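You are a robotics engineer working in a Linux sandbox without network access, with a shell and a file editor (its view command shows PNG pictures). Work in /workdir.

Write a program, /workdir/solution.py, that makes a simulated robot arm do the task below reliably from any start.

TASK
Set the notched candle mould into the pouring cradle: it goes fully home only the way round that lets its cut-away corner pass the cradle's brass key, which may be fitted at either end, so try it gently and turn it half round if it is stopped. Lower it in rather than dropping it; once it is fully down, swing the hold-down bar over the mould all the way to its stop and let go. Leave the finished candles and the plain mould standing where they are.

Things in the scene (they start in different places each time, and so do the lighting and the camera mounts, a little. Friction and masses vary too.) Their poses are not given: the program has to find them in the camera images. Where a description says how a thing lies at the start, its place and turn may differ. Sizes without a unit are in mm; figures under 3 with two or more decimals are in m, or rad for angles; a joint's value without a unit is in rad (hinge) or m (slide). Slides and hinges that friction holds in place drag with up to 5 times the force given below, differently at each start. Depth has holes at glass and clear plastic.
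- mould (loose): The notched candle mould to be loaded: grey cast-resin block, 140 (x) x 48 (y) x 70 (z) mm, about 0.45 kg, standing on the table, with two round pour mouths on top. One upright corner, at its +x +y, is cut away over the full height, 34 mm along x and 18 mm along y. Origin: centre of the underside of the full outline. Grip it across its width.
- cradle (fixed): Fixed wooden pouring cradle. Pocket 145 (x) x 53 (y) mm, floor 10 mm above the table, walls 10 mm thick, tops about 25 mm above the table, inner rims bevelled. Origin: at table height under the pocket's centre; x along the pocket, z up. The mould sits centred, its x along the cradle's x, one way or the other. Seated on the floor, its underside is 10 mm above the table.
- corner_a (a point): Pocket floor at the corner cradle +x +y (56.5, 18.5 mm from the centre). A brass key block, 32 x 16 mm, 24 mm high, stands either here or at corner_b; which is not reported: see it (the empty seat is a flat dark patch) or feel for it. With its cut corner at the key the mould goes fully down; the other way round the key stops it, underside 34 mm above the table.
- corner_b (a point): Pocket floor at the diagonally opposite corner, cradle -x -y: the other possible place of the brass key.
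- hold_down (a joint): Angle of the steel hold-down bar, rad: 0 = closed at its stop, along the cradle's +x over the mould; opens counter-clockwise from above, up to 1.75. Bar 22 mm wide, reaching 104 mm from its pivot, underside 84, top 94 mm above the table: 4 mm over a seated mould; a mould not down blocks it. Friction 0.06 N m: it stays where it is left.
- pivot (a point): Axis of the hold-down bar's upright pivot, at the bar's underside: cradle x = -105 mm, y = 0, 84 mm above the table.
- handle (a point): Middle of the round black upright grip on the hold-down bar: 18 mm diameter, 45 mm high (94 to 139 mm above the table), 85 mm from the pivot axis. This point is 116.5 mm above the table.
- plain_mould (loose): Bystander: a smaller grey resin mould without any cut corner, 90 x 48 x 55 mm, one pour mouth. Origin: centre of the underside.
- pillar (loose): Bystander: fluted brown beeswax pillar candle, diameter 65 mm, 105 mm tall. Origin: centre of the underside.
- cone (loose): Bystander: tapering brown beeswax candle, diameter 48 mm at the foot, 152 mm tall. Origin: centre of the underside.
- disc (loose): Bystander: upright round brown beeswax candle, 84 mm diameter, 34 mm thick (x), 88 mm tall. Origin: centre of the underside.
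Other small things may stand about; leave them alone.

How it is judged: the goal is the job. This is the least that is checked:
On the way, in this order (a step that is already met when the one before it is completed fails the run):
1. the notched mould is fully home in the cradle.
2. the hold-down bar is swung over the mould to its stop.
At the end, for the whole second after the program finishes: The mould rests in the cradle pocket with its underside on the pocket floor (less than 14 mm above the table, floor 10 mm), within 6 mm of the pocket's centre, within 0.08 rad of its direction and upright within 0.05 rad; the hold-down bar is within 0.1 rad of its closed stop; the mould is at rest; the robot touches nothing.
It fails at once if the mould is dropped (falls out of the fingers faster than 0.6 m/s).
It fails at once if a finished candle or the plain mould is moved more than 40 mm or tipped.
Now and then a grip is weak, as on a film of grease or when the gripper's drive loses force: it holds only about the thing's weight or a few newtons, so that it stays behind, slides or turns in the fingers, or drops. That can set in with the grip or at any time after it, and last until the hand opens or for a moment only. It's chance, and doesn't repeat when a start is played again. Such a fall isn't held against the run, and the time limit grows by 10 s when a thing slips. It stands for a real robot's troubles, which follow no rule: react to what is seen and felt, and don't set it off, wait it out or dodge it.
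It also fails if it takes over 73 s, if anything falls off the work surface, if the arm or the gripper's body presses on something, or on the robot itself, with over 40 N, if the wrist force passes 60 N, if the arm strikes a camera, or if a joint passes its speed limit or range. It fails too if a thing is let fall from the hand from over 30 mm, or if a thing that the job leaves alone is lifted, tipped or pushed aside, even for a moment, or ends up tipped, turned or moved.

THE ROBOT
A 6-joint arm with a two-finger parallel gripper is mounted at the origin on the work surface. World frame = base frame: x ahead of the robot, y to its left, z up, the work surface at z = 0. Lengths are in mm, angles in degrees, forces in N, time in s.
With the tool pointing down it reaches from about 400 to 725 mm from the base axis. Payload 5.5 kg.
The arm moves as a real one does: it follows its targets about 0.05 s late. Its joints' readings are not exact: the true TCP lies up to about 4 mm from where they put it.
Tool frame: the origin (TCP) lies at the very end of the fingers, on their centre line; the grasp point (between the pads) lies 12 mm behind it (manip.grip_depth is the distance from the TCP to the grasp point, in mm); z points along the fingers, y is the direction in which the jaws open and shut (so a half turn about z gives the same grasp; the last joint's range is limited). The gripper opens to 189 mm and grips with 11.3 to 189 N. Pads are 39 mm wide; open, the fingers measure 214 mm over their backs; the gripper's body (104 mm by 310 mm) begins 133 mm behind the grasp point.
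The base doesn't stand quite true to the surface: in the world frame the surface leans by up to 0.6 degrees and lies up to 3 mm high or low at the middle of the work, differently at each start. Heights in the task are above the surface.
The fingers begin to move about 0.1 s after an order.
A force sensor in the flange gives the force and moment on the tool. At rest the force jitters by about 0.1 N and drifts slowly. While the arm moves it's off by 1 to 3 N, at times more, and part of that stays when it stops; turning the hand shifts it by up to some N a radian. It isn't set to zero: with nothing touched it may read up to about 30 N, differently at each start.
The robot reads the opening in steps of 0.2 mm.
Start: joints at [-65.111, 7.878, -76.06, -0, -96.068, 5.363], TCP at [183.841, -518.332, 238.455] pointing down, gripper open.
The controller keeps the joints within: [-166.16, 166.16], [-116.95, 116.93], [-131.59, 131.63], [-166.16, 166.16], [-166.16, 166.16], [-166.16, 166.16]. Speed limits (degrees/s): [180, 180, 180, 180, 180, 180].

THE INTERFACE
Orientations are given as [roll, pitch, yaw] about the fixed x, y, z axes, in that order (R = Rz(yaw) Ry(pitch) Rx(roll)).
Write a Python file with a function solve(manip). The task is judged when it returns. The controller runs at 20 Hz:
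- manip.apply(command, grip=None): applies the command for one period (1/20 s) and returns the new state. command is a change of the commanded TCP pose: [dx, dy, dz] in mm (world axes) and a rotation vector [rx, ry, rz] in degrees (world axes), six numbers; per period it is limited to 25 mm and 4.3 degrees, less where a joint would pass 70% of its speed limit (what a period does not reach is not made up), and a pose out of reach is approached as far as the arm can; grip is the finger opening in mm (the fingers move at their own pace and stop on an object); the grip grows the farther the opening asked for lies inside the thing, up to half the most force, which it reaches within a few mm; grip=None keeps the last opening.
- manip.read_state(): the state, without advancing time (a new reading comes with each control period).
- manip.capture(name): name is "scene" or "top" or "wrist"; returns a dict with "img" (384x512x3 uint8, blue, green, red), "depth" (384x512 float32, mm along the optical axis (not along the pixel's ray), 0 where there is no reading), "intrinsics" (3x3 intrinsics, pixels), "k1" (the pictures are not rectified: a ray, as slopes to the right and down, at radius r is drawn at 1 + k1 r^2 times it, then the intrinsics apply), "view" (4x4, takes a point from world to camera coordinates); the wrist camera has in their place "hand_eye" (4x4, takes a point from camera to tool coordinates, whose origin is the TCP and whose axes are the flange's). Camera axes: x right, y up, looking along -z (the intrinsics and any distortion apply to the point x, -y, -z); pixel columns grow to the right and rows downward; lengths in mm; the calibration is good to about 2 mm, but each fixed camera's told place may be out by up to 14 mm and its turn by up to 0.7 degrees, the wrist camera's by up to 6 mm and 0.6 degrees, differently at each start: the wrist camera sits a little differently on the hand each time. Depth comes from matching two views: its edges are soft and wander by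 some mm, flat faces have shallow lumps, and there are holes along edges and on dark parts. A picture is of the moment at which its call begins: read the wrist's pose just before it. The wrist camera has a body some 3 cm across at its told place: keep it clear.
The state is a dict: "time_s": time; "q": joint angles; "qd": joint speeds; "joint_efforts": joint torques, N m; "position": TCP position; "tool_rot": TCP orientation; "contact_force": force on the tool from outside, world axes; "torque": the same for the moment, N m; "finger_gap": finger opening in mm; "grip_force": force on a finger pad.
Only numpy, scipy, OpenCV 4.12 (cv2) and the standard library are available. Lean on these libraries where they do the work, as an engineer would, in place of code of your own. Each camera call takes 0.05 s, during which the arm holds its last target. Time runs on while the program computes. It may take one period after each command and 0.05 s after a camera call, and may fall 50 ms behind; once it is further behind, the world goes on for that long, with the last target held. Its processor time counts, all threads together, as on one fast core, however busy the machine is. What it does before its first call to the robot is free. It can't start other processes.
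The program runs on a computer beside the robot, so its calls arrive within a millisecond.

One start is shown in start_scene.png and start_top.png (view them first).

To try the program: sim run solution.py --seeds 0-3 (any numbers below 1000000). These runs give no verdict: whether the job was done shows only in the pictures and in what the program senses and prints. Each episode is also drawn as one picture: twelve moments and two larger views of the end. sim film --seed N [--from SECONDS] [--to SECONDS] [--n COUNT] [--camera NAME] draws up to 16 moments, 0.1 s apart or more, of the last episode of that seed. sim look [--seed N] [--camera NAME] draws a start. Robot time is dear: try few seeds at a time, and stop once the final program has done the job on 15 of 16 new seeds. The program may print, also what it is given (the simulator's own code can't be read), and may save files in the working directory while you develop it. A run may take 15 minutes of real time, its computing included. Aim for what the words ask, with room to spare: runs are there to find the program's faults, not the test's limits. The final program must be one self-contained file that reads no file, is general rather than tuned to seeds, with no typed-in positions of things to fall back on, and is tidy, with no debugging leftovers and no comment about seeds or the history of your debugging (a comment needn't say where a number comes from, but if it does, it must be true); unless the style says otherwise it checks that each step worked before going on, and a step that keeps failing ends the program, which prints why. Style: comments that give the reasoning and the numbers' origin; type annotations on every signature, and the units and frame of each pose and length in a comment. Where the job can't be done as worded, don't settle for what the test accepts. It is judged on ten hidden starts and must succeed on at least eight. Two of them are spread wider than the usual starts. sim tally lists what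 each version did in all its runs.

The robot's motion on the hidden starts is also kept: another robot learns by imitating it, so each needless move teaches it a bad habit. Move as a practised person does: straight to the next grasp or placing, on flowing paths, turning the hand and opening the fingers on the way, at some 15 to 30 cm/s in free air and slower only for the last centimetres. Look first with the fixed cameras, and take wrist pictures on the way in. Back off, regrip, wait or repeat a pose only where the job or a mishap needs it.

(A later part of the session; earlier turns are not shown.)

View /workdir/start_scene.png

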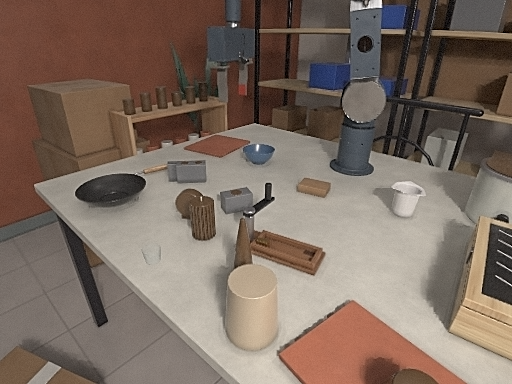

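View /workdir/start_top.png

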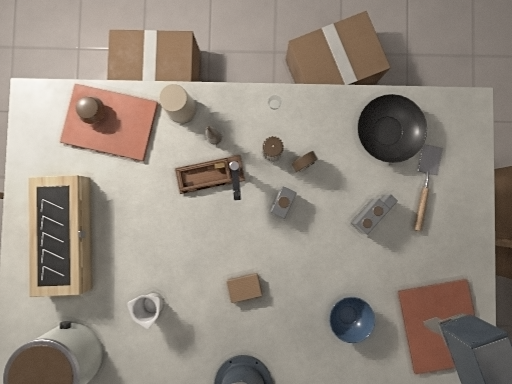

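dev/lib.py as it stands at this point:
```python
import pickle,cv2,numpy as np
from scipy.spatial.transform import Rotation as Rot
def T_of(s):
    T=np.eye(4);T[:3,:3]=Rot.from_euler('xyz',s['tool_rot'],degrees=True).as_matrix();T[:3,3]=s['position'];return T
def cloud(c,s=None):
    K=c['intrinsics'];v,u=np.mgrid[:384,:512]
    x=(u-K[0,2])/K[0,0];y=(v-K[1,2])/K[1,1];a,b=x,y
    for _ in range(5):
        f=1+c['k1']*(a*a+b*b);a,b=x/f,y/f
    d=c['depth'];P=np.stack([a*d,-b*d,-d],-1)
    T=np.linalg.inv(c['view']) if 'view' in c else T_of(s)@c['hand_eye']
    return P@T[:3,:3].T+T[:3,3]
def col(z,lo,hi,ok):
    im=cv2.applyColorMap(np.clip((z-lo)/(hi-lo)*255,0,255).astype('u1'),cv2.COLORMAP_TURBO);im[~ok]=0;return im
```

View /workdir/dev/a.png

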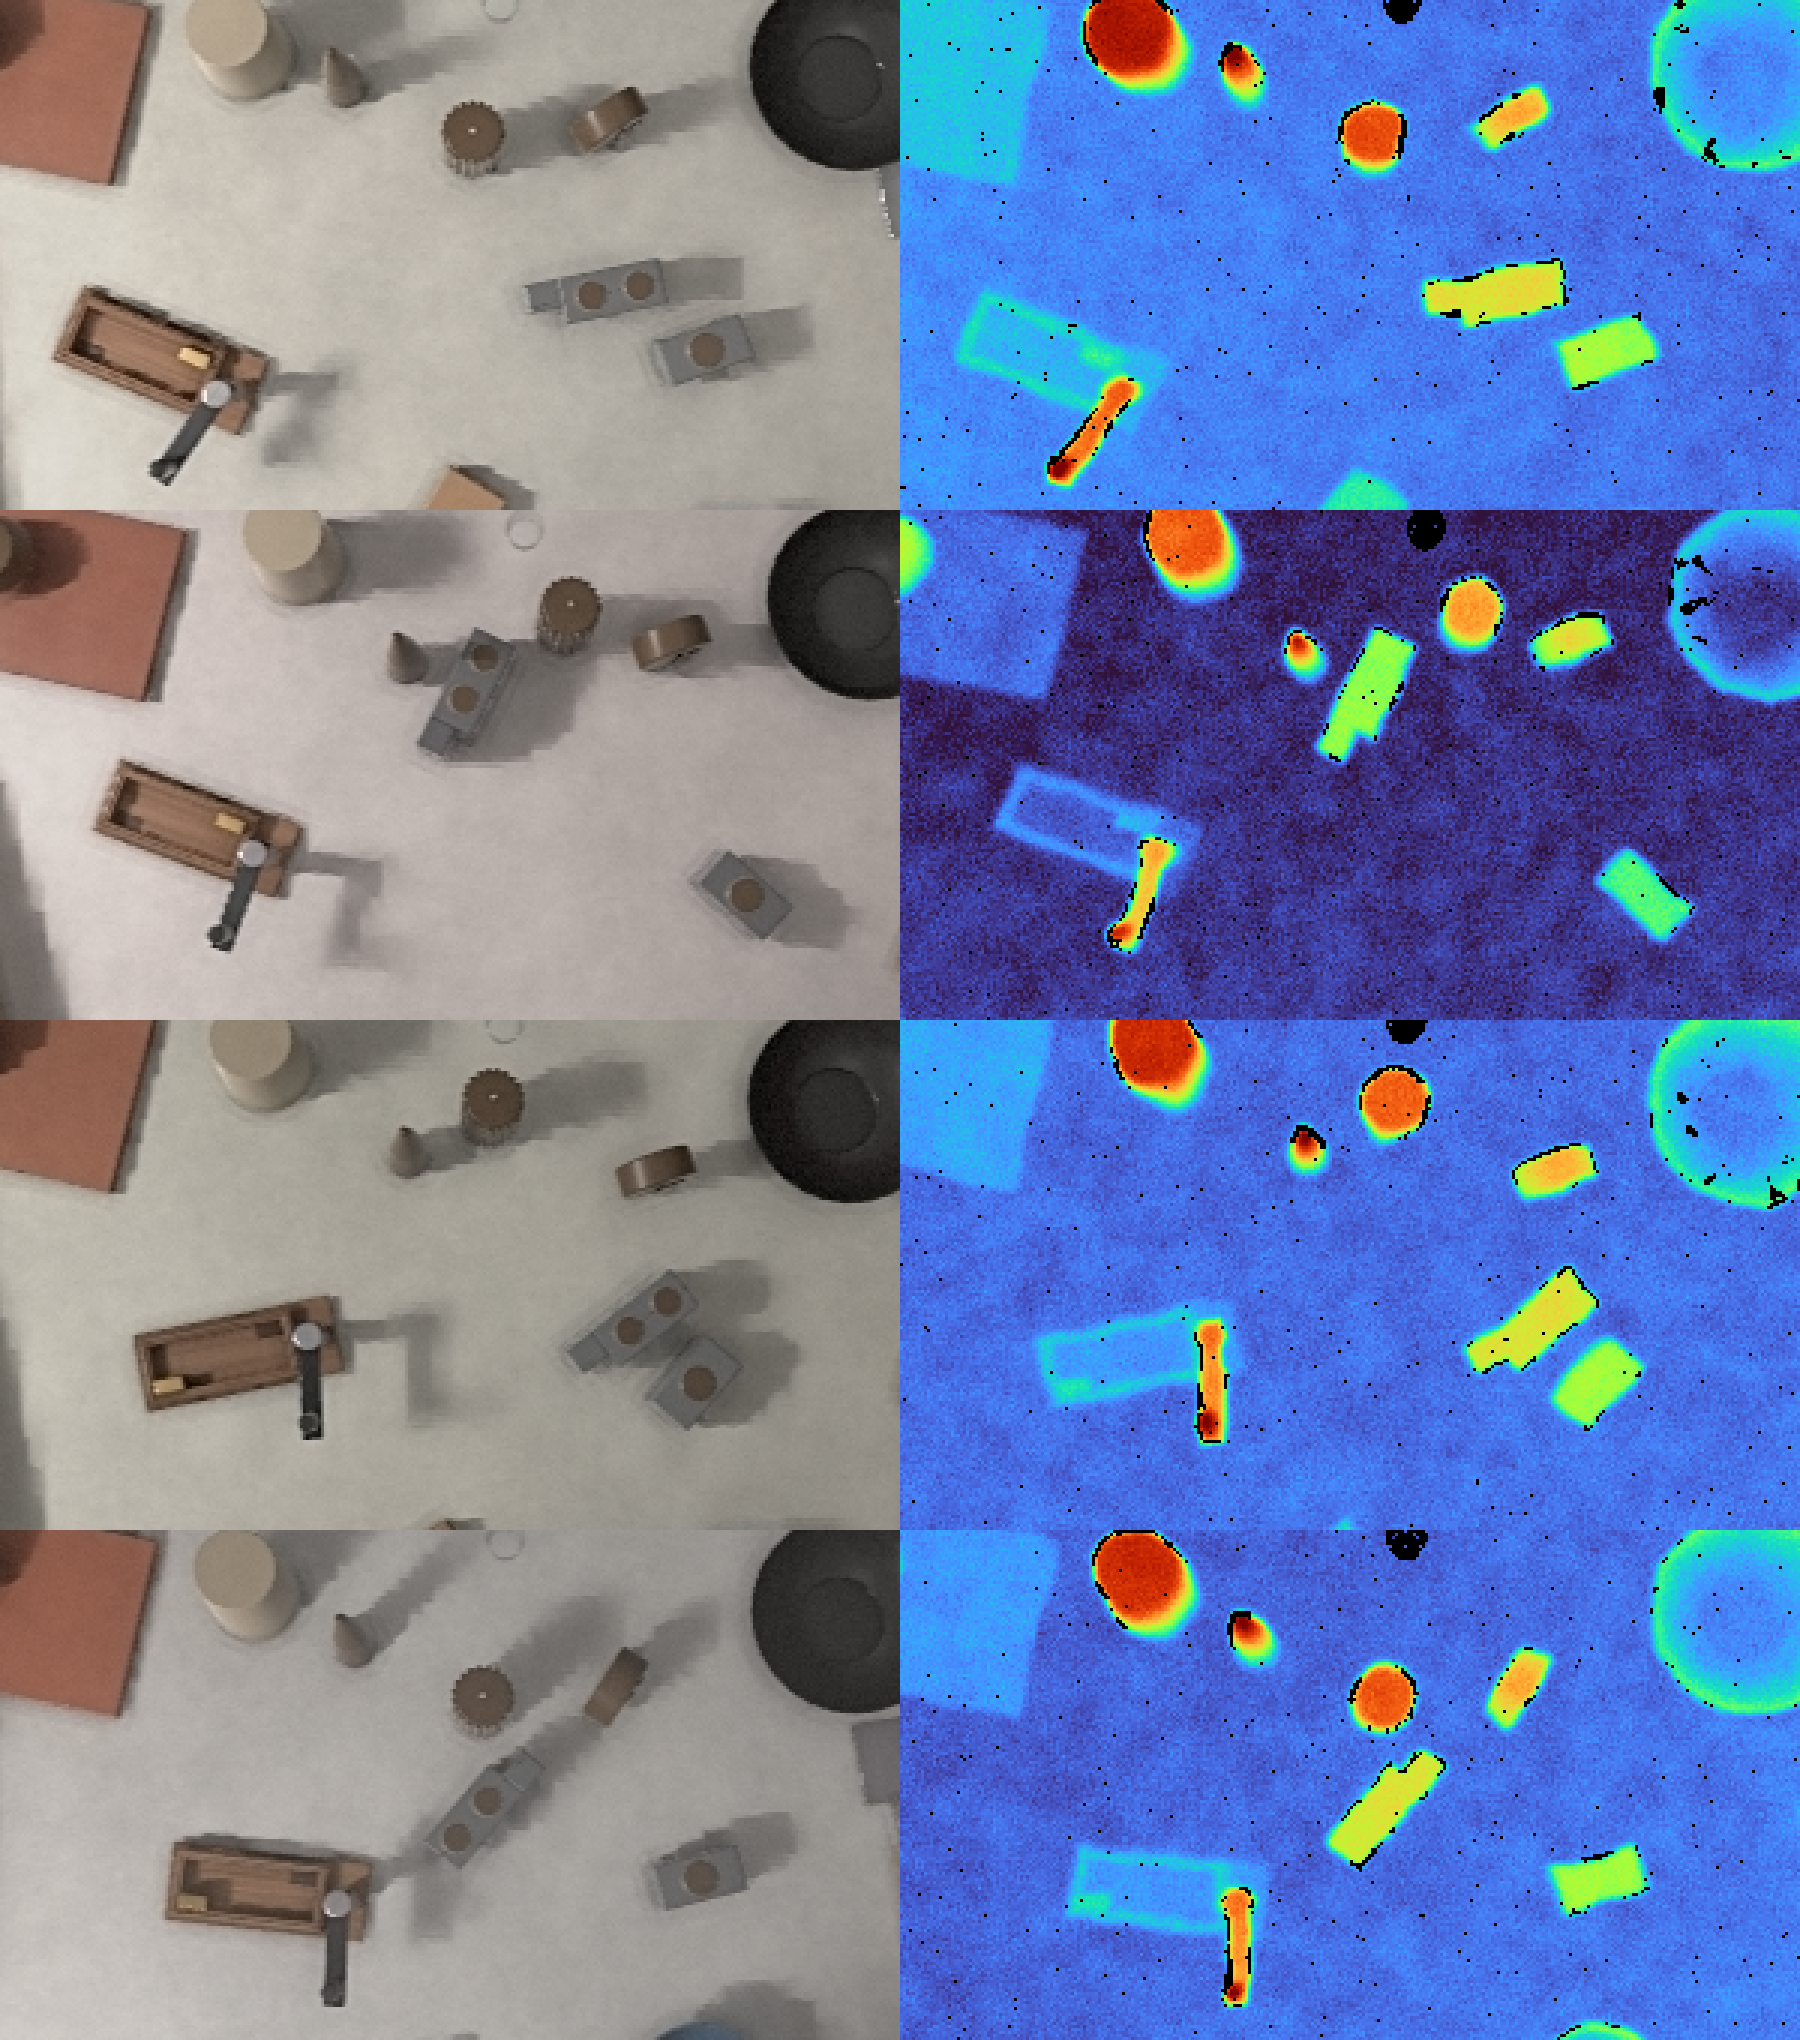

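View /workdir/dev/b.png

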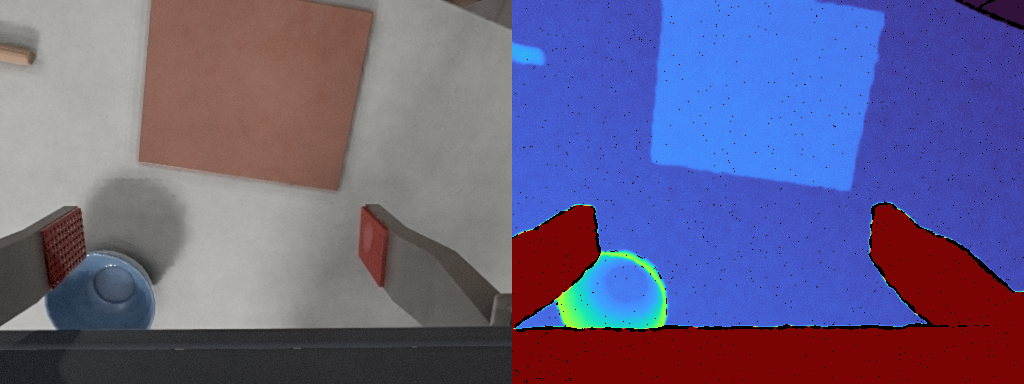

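```bash
cd /workdir; cat > dev/v2.py <<'E'
from lib import *
d=pickle.load(open(f'data/s0.pkl','rb'));c=d['top'];P=cloud(c)
for n,(u,v) in dict(m=(299,198),m2=(312,195),c=(147,216),p=(172,231)).items(): print(n,P[v,u])
# fingers in tool frame
rows=[]
for i in range(12):
    d=pickle.load(open(f'data/s{i}.pkl','rb'));c=d['wrist']
    s=dict(tool_rot=[0,0,0],position=[0,0,0]);P=cloud(c,s)
    im=c['img'].astype(float);red=(im[...,2]>1.5*im[...,1])&(c['depth']>0)&(P[...,2]<20)&(P[...,2]>-70)
    out=[]
    for sg in(-1,1):
        Q=P[red&(P[...,1]*sg>0)]
        out+=list(np.median(Q,0))+[len(Q)]
    print(i,np.round(out,1),d['state']['finger_gap'],np.round(c['hand_eye'][:3,3],1),np.round(c['hand_eye'][:3,2],3))
    rows.append(cv2.resize(c['img'][190:340],None,fx=1.5,fy=1.5))
cv2.imwrite('dev/a.png',np.vstack([np.hstack(rows[i:i+2]) for i in range(0,12,2)]))
E
python3 dev/v2.py
```

View /workdir/dev/a.png

```text
m [ 587.64622902 -175.4550263    74.65314363]
m2 [ 596.20403226 -215.1891665    77.51604298]
c [538.61438133 307.80356382  20.32133911]
p [493.05209464 207.48460772 108.22842913]
0 [-2.700e+00 -9.460e+01 -3.360e+01  2.076e+03 -1.600e+00  9.550e+01
 -3.220e+01  1.551e+03] 188.54999999999998 [  86.5   23.4 -244.3] [ 0.239 -0.002 -0.971]
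1 [-1.600e+00 -9.410e+01 -3.040e+01  2.009e+03 -2.200e+00  9.490e+01
 -3.250e+01  1.372e+03] 188.54999999999998 [  86.5   23.4 -244.3] [ 0.239 -0.002 -0.971]
2 [ 1.700e+00 -9.580e+01 -3.460e+01  1.926e+03  2.000e+00  9.380e+01
 -3.400e+01  1.576e+03] 188.54999999999998 [  86.5   23.4 -244.3] [ 0.239 -0.002 -0.971]
3 [ 1.600e+00 -9.480e+01 -2.780e+01  1.982e+03  3.800e+00  9.360e+01
 -2.850e+01  1.343e+03] 188.54999999999998 [  86.5   23.4 -244.3] [ 0.239 -0.002 -0.971]
4 [-9.000e-01 -9.990e+01 -3.130e+01  2.145e+03 -1.000e+01  9.040e+01
 -4.690e+01  1.480e+02] 188.54999999999998 [  86.5   23.4 -244.3] [ 0.239 -0.002 -0.971]
5 [ 1.000e+00 -9.800e+01 -3.110e+01  1.957e+03  5.700e+00  9.320e+01
 -4.710e+01  4.440e+02] 188.54999999999998 [  86.5   23.4 -244.3] [ 0.239 -0.002 -0.971]
6 [-2.000e-01 -9.650e+01 -3.280e+01  2.170e+03  2.300e+00  9.240e+01
 -3.430e+01  1.465e+03] 188.54999999999998 [  86.5   23.4 -244.3] [ 0.239 -0.002 -0.971]
7 [   6.5  -93.5  -31.  1910.     6.2   94.9  -30.8 1468. ] 188.54999999999998 [  86.5   23.4 -244.3] [ 0.239 -0.002 -0.971]
8 [ 9.000e-01 -9.390e+01 -3.520e+01  2.296e+03  3.000e+00  9.560e+01
 -3.910e+01  1.478e+03] 188.54999999999998 [  86.5   23.4 -244.3] [ 0.239 -0.002 -0.971]
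9 [  -2.2  -92.9  -28.9 1761.    -3.    96.3  -30.9 1419. ] 188.54999999999998 [  86.5   23.4 -244.3] [ 0.239 -0.002 -0.971]
10 [-1.800e+00 -9.910e+01 -2.950e+01  1.991e+03  3.400e+00  8.960e+01
 -4.150e+01  6.980e+02] 188.54999999999998 [  86.5   23.4 -244.3] [ 0.239 -0.002 -0.971]
11 [-1.000e+00 -9.290e+01 -4.110e+01  9.000e+02  2.000e+00  9.650e+01
 -3.520e+01  1.318e+03] 188.54999999999998 [  86.5   23.4 -244.3] [ 0.239 -0.002 -0.971]
```

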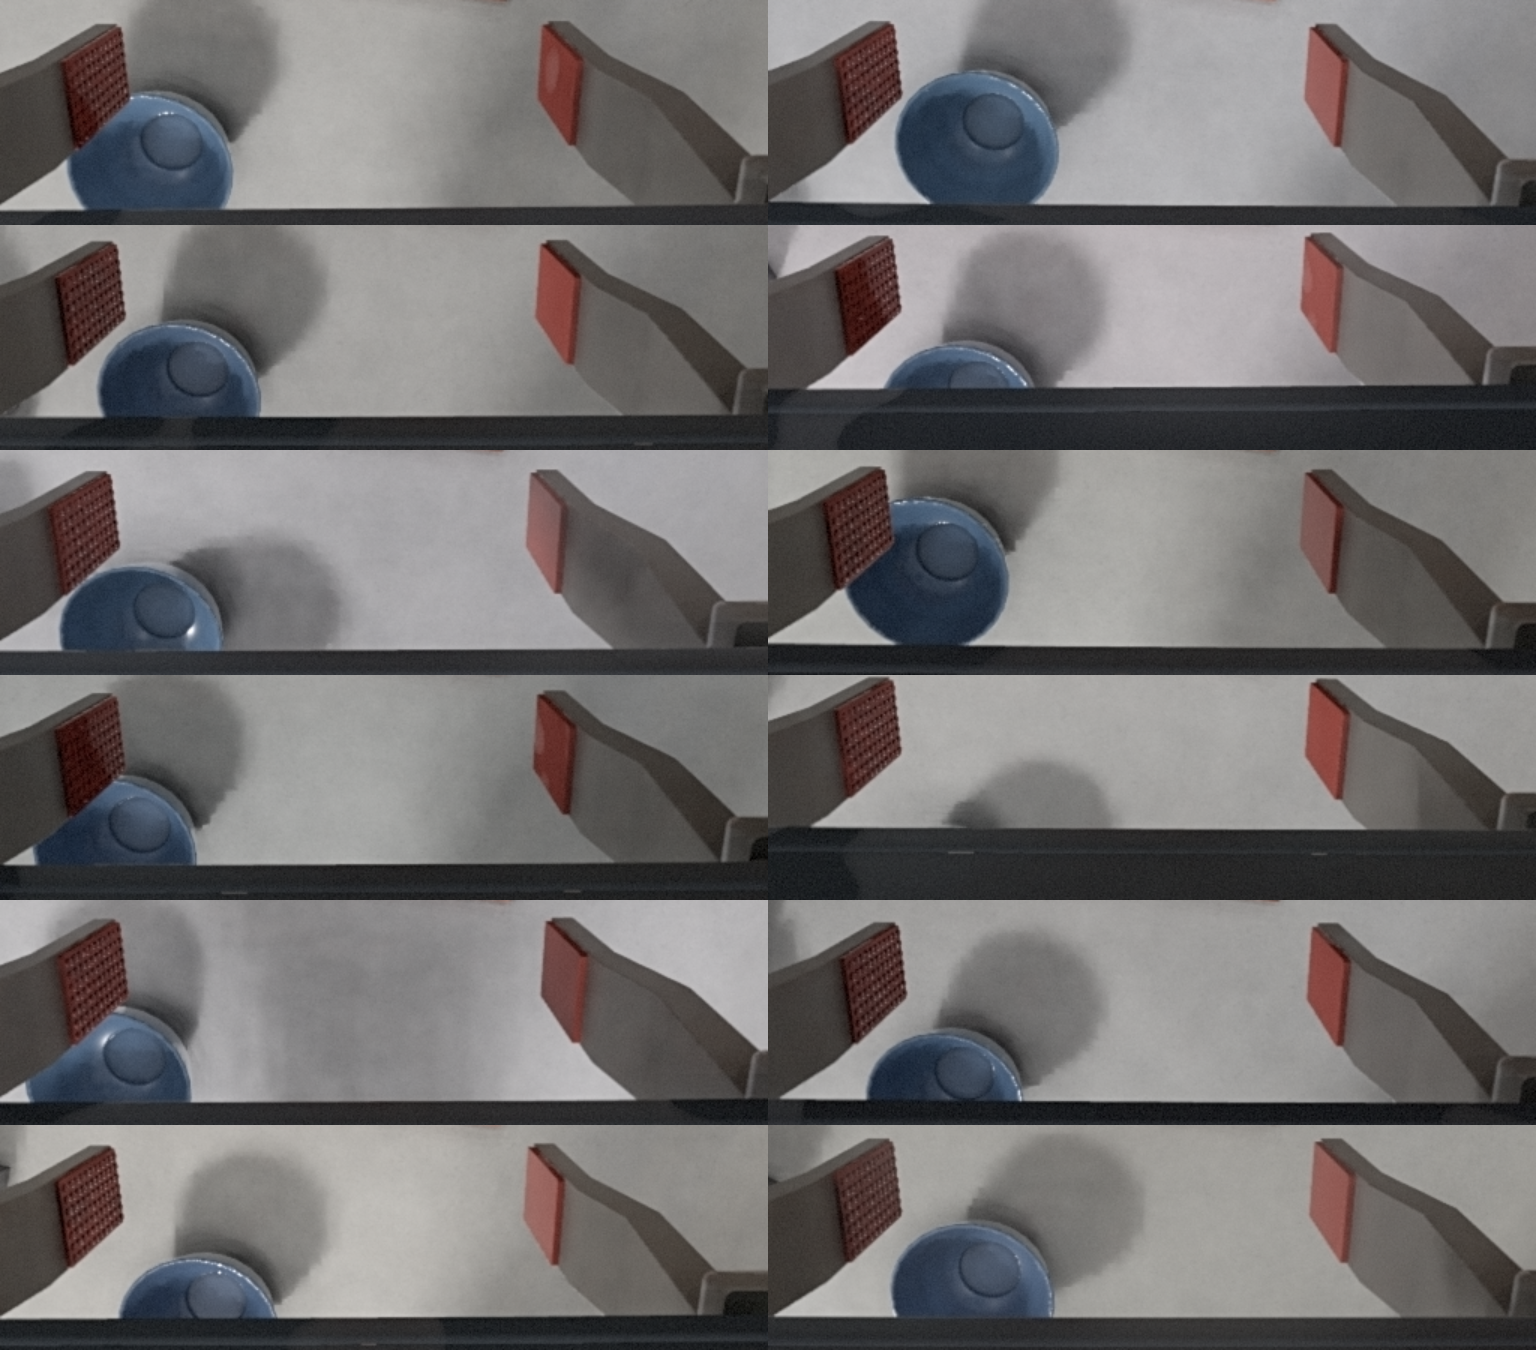

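```bash
cd /workdir; cat > dev/v3.py <<'E'
from lib import *
ims=[]
for i in (0,7):
    d=pickle.load(open(f'data/s{i}.pkl','rb'));c=d['wrist']
    s=dict(tool_rot=[0,0,0],position=[0,0,0]);P=cloud(c,s)
    m=(c['depth']>0)&(P[...,2]<20)
    Q=P[m];C=c['img'][m]
    A=np.full((600,900,3),255,'u1');B=np.full((600,600,3),255,'u1')
    for z in range(-160,21,20):
        r=int((z+170)*3);A[r]=200;B[r]=200;cv2.putText(A,str(z),(420,r),0,.4,(0,0,0))
    for y in range(-140,141,20):
        r=int((y+150)*3);A[:,r]=200;cv2.putText(A,str(y),(r,590),0,.4,(0,0,0))
    for y in range(-80,81,20):
        r=int((y+100)*3);B[:,r]=200;cv2.putText(B,str(y),(r,590),0,.4,(0,0,0))
    r=np.clip((Q[:,2]+170)*3,0,599).astype(int)
    A[r,np.clip((Q[:,1]+150)*3,0,899).astype(int)]=C
    B[r,np.clip((Q[:,0]+100)*3,0,599).astype(int)]=C
    ims.append(np.hstack([A,B]))
cv2.imwrite('dev/a.png',np.vstack(ims))
E
python3 dev/v3.py
cat > dev/ex.py <<'E'
import pickle, numpy as np, time
from scipy.spatial.transform import Rotation as Rot
def solve(manip):
    s=manip.read_state(); out=[]
    cur=np.array([*s['position'],s['tool_rot'][2]])
    log=[]
    def go(t,grip=None,v=250):
        nonlocal cur
        t=np.array(t,float);d=t-cur
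        n=int(max(np.linalg.norm(d[:3])/v,abs(d[3])/55,.3)*20)+1
        u=np.linspace(0,1,n+1);u=u*u*(3-2*u)
        for k,du in enumerate(np.diff(u)):
            s=manip.apply([*(d[:3]*du),0,0,d[3]*du],grip)
            log.append((cur+d*u[k+1],s))
        cur=t
    def snap(w=0):
        for _ in range(w): log.append((cur,manip.apply([0]*6)))
        s=manip.read_state();c=manip.capture('wrist');c['state']=s;out.append(c)
    go([560,-250,210,-30],70);snap()
    go([585,-175,170,-75],70);snap(4)
    go([585,-175,110,-75],70);snap(4)
    go([540,100,200,70],48);snap(4)
    go([535,200,170,70]);snap(4)
    go([535,290,130,70]);snap(4)
    pickle.dump((out,log),open('/workdir/data/ex.pkl','wb'))
E
sim run dev/ex.py --seeds 0
cat > dev/v4.py <<'E'
from lib import *
out,log=pickle.load(open('data/ex.pkl','rb'))
ims=[np.hstack([c['img'],col(cloud(c,c['state'])[...,2],-15,140,c['depth']>0)]) for c in out]
cv2.imwrite('dev/b.png',np.vstack([np.hstack(ims[i:i+2]) for i in (0,2,4)]))
np.set_printoptions(precision=1,suppress=True,linewidth=200)
for c,s in log[:75]: print(round(s['time_s'],2),c,s['position']-c[:3],round(s['tool_rot'][2]-c[3],2),s['contact_force'],round(s['finger_gap'],1))
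E
python3 dev/v4.py
```

View /workdir/dev/a.png

View /workdir/dev/b.png

```text
seed 0: ran (9.2 s)
  peaks (forces smoothed over 0.04 s; joint_speed as a share of its limit): {'wrist_N': 7.08, 'joint_speed': 0.51}
seed 0 drawn, picture: /workdir/pics/film_13_0.png
1 run
0.05 [ 184.6 -517.6  238.   -70.4] [-0.8 -0.5  0. ] -0.08 [  4.    7.1 -11.9] 188.5
0.1 [ 186.8 -516.   237.8  -70.1] [-2.4 -1.9  0.2] -0.25 [  1.9   5.8 -12.2] 188.5
0.15 [ 190.5 -513.4  237.5  -69.8] [-3.7 -3.4  0.8] -0.38 [  1.8   6.  -11.2] 182.0
0.2 [ 195.4 -509.9  237.2  -69.2] [-5.  -4.1  1.2] -0.51 [  0.7   6.6 -12.1] 170.1
0.25 [ 201.6 -505.5  236.7  -68.6] [-6.1 -4.6  1.3] -0.63 [  2.3   6.3 -12.3] 156.1
0.3 [ 209.  -500.2  236.2  -67.8] [-6.9 -5.3  1.3] -0.73 [  1.3   5.6 -11.2] 141.5
0.35 [ 217.4 -494.2  235.5  -66.9] [-7.7 -5.8  1.4] -0.81 [  2.3   8.1 -10.8] 126.5
0.4 [ 226.8 -487.5  234.8  -65.8] [-8.4 -6.4  1.5] -0.89 [  1.5   6.2 -11. ] 111.6
0.45 [ 237.1 -480.2  234.1  -64.7] [-9.1 -6.9  1.6] -0.97 [  2.4   6.4 -11.2] 96.5
0.5 [ 248.3 -472.2  233.2  -63.5] [-9.8 -7.4  1.6] -1.04 [  2.3   6.3 -11.5] 81.9
0.55 [ 260.1 -463.8  232.4  -62.3] [-10.4  -7.8   1.7] -1.11 [  1.9   7.1 -13.3] 74.0
0.6 [ 272.7 -454.8  231.4  -60.9] [-11.   -8.3   1.8] -1.17 [  1.3   6.1 -12. ] 71.5
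0.65 [ 285.8 -445.5  230.4  -59.5] [-11.4  -8.6   1.9] -1.22 [  1.7   8.3 -11.4] 70.4
0.7 [ 299.4 -435.8  229.4  -58. ] [-11.9  -8.9   1.9] -1.27 [  0.9   6.6 -12.1] 70.2
0.75 [ 313.4 -425.8  228.4  -56.5] [-12.2  -9.1   1.9] -1.3 [  0.1   6.  -11.1] 70.0
0.8 [ 327.7 -415.6  227.3  -55. ] [-12.5  -9.3   2. ] -1.33 [  1.7   6.9 -14.2] 70.0
0.85 [ 342.3 -405.2  226.2  -53.4] [-12.7  -9.5   2.7] -1.35 [  2.7   5.4 -12.7] 70.0
0.9 [ 357.1 -394.7  225.1  -51.8] [-13.   -9.4   3.3] -1.36 [  1.5   6.5 -11. ] 70.0
0.95 [ 371.9 -384.1  224.   -50.2] [-14.   -8.6   2.4] -1.37 [  1.3   5.7 -11.4] 70.0
1.0 [ 386.7 -373.5  222.9  -48.6] [-15.3  -7.5   0.7] -1.37 [  0.9   8.1 -14.4] 70.0
1.05 [ 401.5 -363.   221.8  -47.1] [-16.   -7.   -0.1] -1.36 [  1.4   7.5 -12.8] 70.0
1.1 [ 416.1 -352.6  220.7  -45.5] [-16.1  -6.9  -0.4] -1.34 [  1.7   7.2 -12.9] 70.0
1.15 [ 430.4 -342.4  219.7  -43.9] [-16.   -6.8  -0.4] -1.31 [  2.3   7.  -12.4] 70.0
1.2 [ 444.4 -332.4  218.6  -42.4] [-15.7  -6.6  -0.5] -1.28 [  2.8   8.4 -12.9] 70.0
1.25 [ 458.  -322.7  217.6  -41. ] [-15.4  -6.5  -0.5] -1.24 [  1.    6.9 -11.7] 70.0
1.3 [ 471.2 -313.3  216.6  -39.6] [-15.1  -6.2  -0.5] -1.19 [ -0.2   7.1 -12.3] 70.0
1.35 [ 483.7 -304.4  215.7  -38.2] [-14.6  -6.   -0.5] -1.13 [  0.7   7.9 -13.8] 70.0
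1.4 [ 495.6 -295.9  214.8  -36.9] [-14.   -5.7  -0.6] -1.07 [  1.3   9.4 -13. ] 70.0
1.45 [ 506.7 -288.   214.   -35.7] [-13.1  -5.4  -0.6] -1.0 [  1.2   6.1 -12.6] 70.0
1.5 [ 517.  -280.7  213.2  -34.6] [-12.1  -5.1  -0.7] -0.94 [  1.6   8.9 -12.5] 70.0
1.55 [ 526.4 -273.9  212.5  -33.6] [-10.8  -4.7  -0.7] -0.89 [  1.1   8.2 -12.3] 70.0
1.6 [ 534.8 -267.9  211.9  -32.7] [-9.4 -4.3 -0.8] -0.85 [  1.6   8.9 -12.5] 70.0
1.65 [ 542.2 -262.7  211.3  -31.9] [-7.9 -3.9 -0.8] -0.81 [  2.7   8.5 -12.4] 70.0
1.7 [ 548.4 -258.3  210.9  -31.3] [-6.6 -3.3 -0.6] -0.68 [  0.9   7.3 -12.5] 70.0
1.75 [ 553.3 -254.8  210.5  -30.7] [-5.3 -2.6 -0.4] -0.54 [  1.9   8.6 -13.4] 70.0
1.8 [ 557.  -252.2  210.2  -30.3] [-3.9 -1.9 -0.3] -0.4 [  1.4   7.6 -12.7] 70.0
1.85 [ 559.2 -250.5  210.1  -30.1] [-2.5 -1.1 -0.1] -0.25 [  2.3   7.6 -12.6] 70.0
1.9 [ 560. -250.  210.  -30.] [-1.  -0.3 -0.1] -0.11 [  2.3   7.9 -12.7] 70.0
2.0 [ 560.2 -249.3  209.6  -30.4] [-0.3 -0.5  0.5] 0.43 [  0.1   6.3 -12.2] 70.0
2.05 [ 561.  -247.1  208.5  -31.7] [-0.7 -2.   1.6] 1.12 [  0.6   5.3 -12.5] 70.0
2.1 [ 562.1 -243.8  206.7  -33.7] [-0.9 -3.3  3.4] 1.71 [ -0.8   5.1 -12.1] 70.0
2.15 [ 563.5 -239.5  204.4  -36.3] [-0.6 -4.6  5. ] 2.25 [ -0.2   6.2 -10.5] 70.0
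2.2 [ 565.2 -234.4  201.7  -39.4] [-0.3 -5.6  5.3] 2.7 [ -0.6   5.9 -11.5] 70.0
2.25 [ 567.1 -228.6  198.6  -42.9] [-0.4 -6.2  5.3] 3.05 [  1.    5.9 -10.8] 70.0
2.3 [ 569.2 -222.3  195.2  -46.6] [-0.5 -6.6  5.3] 3.32 [  0.9   7.8 -11.2] 70.0
2.35 [ 571.4 -215.8  191.8  -50.5] [-0.5 -6.8  5.4] 3.49 [  1.9   6.3 -12.9] 70.0
2.4 [ 573.6 -209.2  188.2  -54.5] [-0.5 -6.9  5.4] 3.56 [  1.9   7.1 -13. ] 70.0
2.45 [ 575.8 -202.7  184.8  -58.4] [-0.4 -6.8  5.4] 3.53 [  2.2   8.3 -12.3] 70.0
2.5 [ 577.9 -196.4  181.4  -62.1] [-0.3 -6.4  5.2] 3.41 [  2.4   7.3 -12.9] 70.0
2.55 [ 579.8 -190.6  178.3  -65.6] [-0.2 -6.   5. ] 3.2 [  3.3   7.5 -12.4] 70.0
2.6 [ 581.5 -185.5  175.6  -68.7] [ 0.  -5.4  4.6] 2.88 [  3.2   7.  -12.9] 70.0
2.65 [ 582.9 -181.2  173.3  -71.3] [ 0.3 -4.6  4.3] 2.47 [  4.3   7.9 -12.7] 70.0
2.7 [ 584.  -177.9  171.5  -73.3] [ 0.6 -3.7  3.9] 1.96 [  3.8   8.6 -13.7] 70.0
2.75 [ 584.8 -175.7  170.4  -74.6] [ 1.  -2.6  3.5] 1.35 [  4.4   8.8 -13.3] 70.0
2.8 [ 585. -175.  170.  -75.] [ 1.4 -1.3  2.9] 0.65 [  4.9   8.4 -13.3] 70.0
2.85 [ 585. -175.  170.  -75.] [ 1.7 -0.6  2.3] 0.2 [  4.4   7.3 -11.8] 70.0
2.9 [ 585. -175.  170.  -75.] [ 1.5 -0.5  1.8] 0.11 [  4.5   6.2 -12.2] 70.0
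2.95 [ 585. -175.  170.  -75.] [ 1.2 -0.4  1.4] 0.08 [  4.5   7.  -11.9] 70.0
3.0 [ 585. -175.  170.  -75.] [ 1.  -0.3  1.2] 0.06 [  4.4   6.7 -12. ] 70.0
3.1 [ 585.  -175.   166.7  -75. ] [ 0.6 -0.3  3.6] 0.04 [ 4.9  7.8 -8.7] 70.0
3.15 [ 585.  -175.   158.1  -75. ] [ 0.7 -0.3  8.5] 0.03 [ 4.3  7.  -6.4] 70.0
3.2 [ 585.  -175.   146.4  -75. ] [ 0.9 -0.4 11.9] 0.03 [ 3.8  6.7 -8.9] 70.0
3.25 [ 585.  -175.   133.6  -75. ] [ 1.1 -0.4 13.7] 0.03 [  4.5   6.9 -10.4] 70.0
3.3 [ 585.  -175.   121.9  -75. ] [ 1.2 -0.4 13.9] 0.03 [  4.    7.  -12.7] 70.0
3.35 [ 585.  -175.   113.3  -75. ] [ 1.2 -0.4 11.5] 0.02 [  3.8   5.8 -14.5] 70.0
3.4 [ 585. -175.  110.  -75.] [ 0.9 -0.3  6.6] 0.03 [  3.3   7.  -16.7] 70.0
3.45 [ 585. -175.  110.  -75.] [ 0.5 -0.3  2.8] 0.03 [  3.3   7.3 -15.9] 70.0
3.5 [ 585. -175.  110.  -75.] [ 0.4 -0.2  2.3] 0.03 [  4.1   7.7 -11.4] 70.0
3.55 [ 585. -175.  110.  -75.] [ 0.3 -0.2  2.1] 0.03 [  3.4   7.7 -11.4] 70.0
3.6 [ 585. -175.  110.  -75.] [ 0.2 -0.2  1.9] 0.0 [  3.2   7.8 -11.9] 70.0
3.7 [ 585.  -174.7  110.1  -74.8] [ 0.2 -0.5  1.3] -0.15 [  3.6   7.6 -12.3] 70.0
3.75 [ 584.8 -173.9  110.4  -74.4] [ 0.3 -1.2  1. ] -0.55 [  3.7   6.9 -12. ] 70.0
3.8 [ 584.6 -172.5  110.8  -73.7] [ 0.7 -1.8  0.5] -0.77 [ 4.   6.  -9.7] 63.4
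3.85 [ 584.3 -170.5  111.5  -72.6] [ 0.7 -2.2 -0.8] -0.98 [  4.4   5.9 -11.2] 53.8
3.9 [ 583.9 -168.1  112.3  -71.4] [ 0.7 -2.6 -2.1] -1.18 [  3.9   6.1 -13.8] 50.0
```

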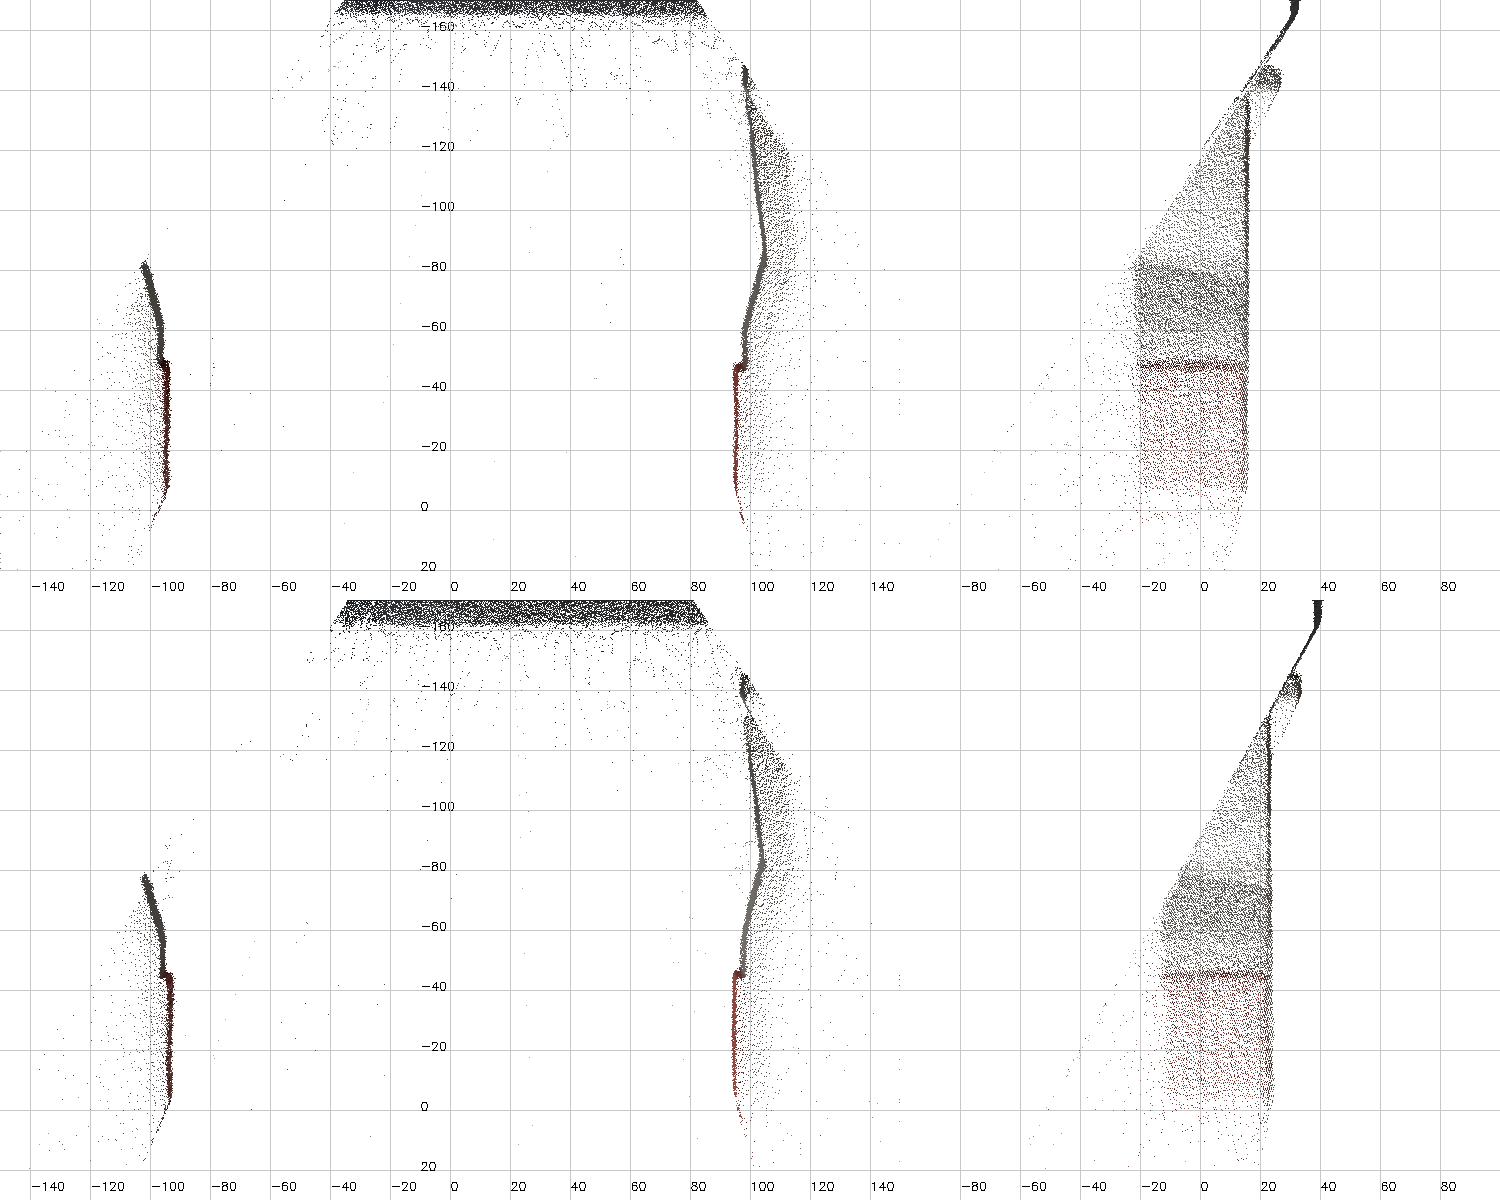

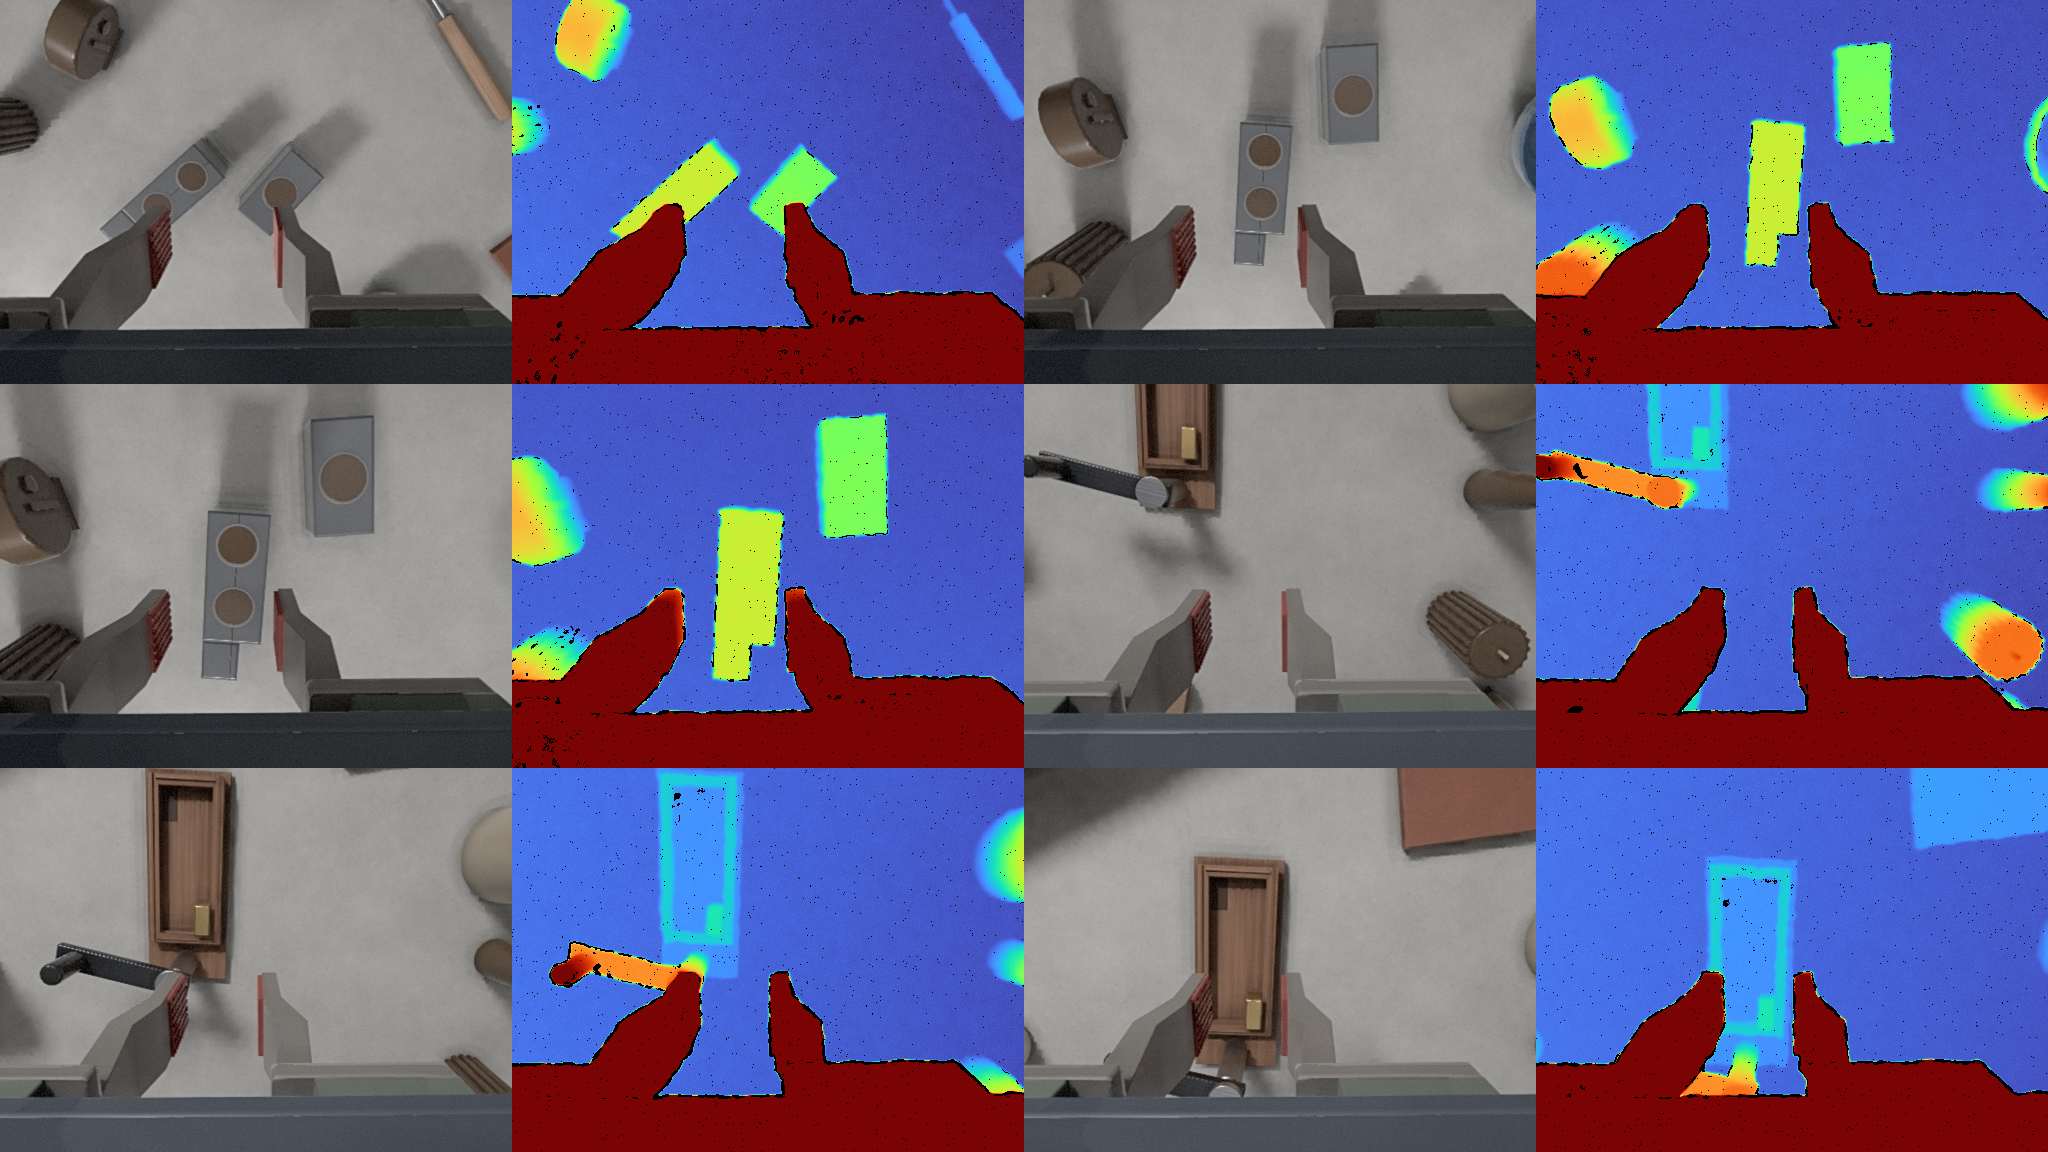

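```bash
cd /workdir; cat > dev/v5.py <<'E'
from lib import *
from scipy.optimize import least_squares
out,log=pickle.load(open('data/ex.pkl','rb'))
q=np.radians([s['q'] for c,s in log]);p=np.array([s['position'] for c,s in log])
r=np.hypot(p[:,0],p[:,1])
print('lat',np.round((-p[:,0]*np.sin(q[:,0])+p[:,1]*np.cos(q[:,0]))[::20],1))
def f(x):
    a=q[:,1];b=q[:,1]-q[:,2]
    return np.r_[x[0]*np.sin(a)+x[1]*np.sin(b+x[2])+x[3]-r, x[0]*np.cos(a)+x[1]*np.cos(b+x[2])+x[4]-p[:,2]]
o=least_squares(f,[400,400,0,0,0]);print(o.x,np.abs(o.fun).max())
ims=[]
for k in (4,5,2):
    c=out[k];P=cloud(c,c['state']);ok=c['depth']>0
    m=ok&(np.abs(P[...,2])<7);A=np.c_[P[m][:,:2],np.ones(m.sum())];w=np.linalg.lstsq(A,P[m][:,2],rcond=None)[0]
    h=P[...,2]-P[...,:2]@w[:2]-w[2];print(w,h[m].std())
    sl={4:np.s_[0:230,120:260],5:np.s_[80:310,140:280],2:np.s_[100:330,170:310]}[k]
    ims.append(np.hstack([cv2.resize(a[sl],None,fx=4,fy=4,interpolation=cv2.INTER_NEAREST) for a in (c['img'],col(h,-3,37,ok) if k>2 else col(h,55,75,ok))]))
    if k==5:
        print(np.round(h[150,160:275],0)); print(np.round(h[80:130,215],0))
    if k==2: print(np.round(h[190,195:280],0))
cv2.imwrite('dev/a.png',np.hstack(ims[1:]))
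E
python3 dev/v5.py
```

View /workdir/dev/a.png

```text
lat [-51.3 -51.3 -51.3 -51.3 -51.3 -51.3 -51.3 -51.3]
[ 3.80071063e+02  4.98401395e+02 -3.03712255e-03  1.04346600e+00
 -1.92163503e+02] 3.2699577749152695
[-1.16702596e-02  5.92183374e-03  8.23167788e+00] 0.9099911406698034
[-1.15192879e-02  5.52185483e-03  8.34742341e+00] 0.8212417025346012
[ -0.   0.  -0.  -1.  -1.  -1.  -2.   1.   0.  -0.   2.   6.   8.  12.
  18.  23.  24.  25.  26. 371.  24.  25.  25.  24.  24.  20.  16.  11.
  10.  10.  10.  11.  10.   9.   9.  11.   9.  11.  10.   9.  10.  10.
  10.  10.  11.  11.   9.   9.  11.  10.  10.  11.  10.  10.  10.  11.
  10.  11.  10.   9.  10.  10.   9.  10.  10.  11.   9.  10.   9.  11.
  11.  11.  10.   9.  11.  10.  10.  10.  10.  10.  12.  15.  22.  24.
  24.  24.  25.  26.  26.  26.  23.  22.  17.  13.  11.  10.  10.  10.
   8.   3.   1.  -1.   1.   0.  -0.   0.  -0.  -0.   1.  -1.   0.  -0.
   0.   0.   0.]
[  0.   1.   2.   2.   1.  -0.  -1.  -1.   0.   1.   5.   8.  11.  11.
   9.  11.  13.  14.  19.  22.  24.  25.  25.  27. 371.  25.  25.  25.
  24.  23.  18.  13.  10.  10.  11.   9.  10.  10.  10.  11.  10.  10.
  11.  10.  10.  11.  11.  10.  10.  10.]
[2.18404442e-03 1.31121520e-02 2.30562786e+00] 0.8740635319585551
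[  1.  -0.  -1.   0.  -0.  -0.  -0.   1.   5. 356. 356.  68.  70.  71.
  71.  71.  70.  70.  71.  72.  70.  71.  69.  70.  70.  70.  69.  70.
  69.  70.  70.  69.  70.  69.  70.  71.  70.  70.  70.  70.  70.  70.
  71.  69.  70.  71.  71.  70.  70.  70.  71.  70.  71.  69.  71.  68.
  69.  70.  70.  70.  69.  71.  69.  71.  71.  70.  70.  71.  70.  69.
  66. 356. 356.  16.   3.   1.   0.  -0.   0.   0.   0.   1.  -2.  -0.
  -1.]
```

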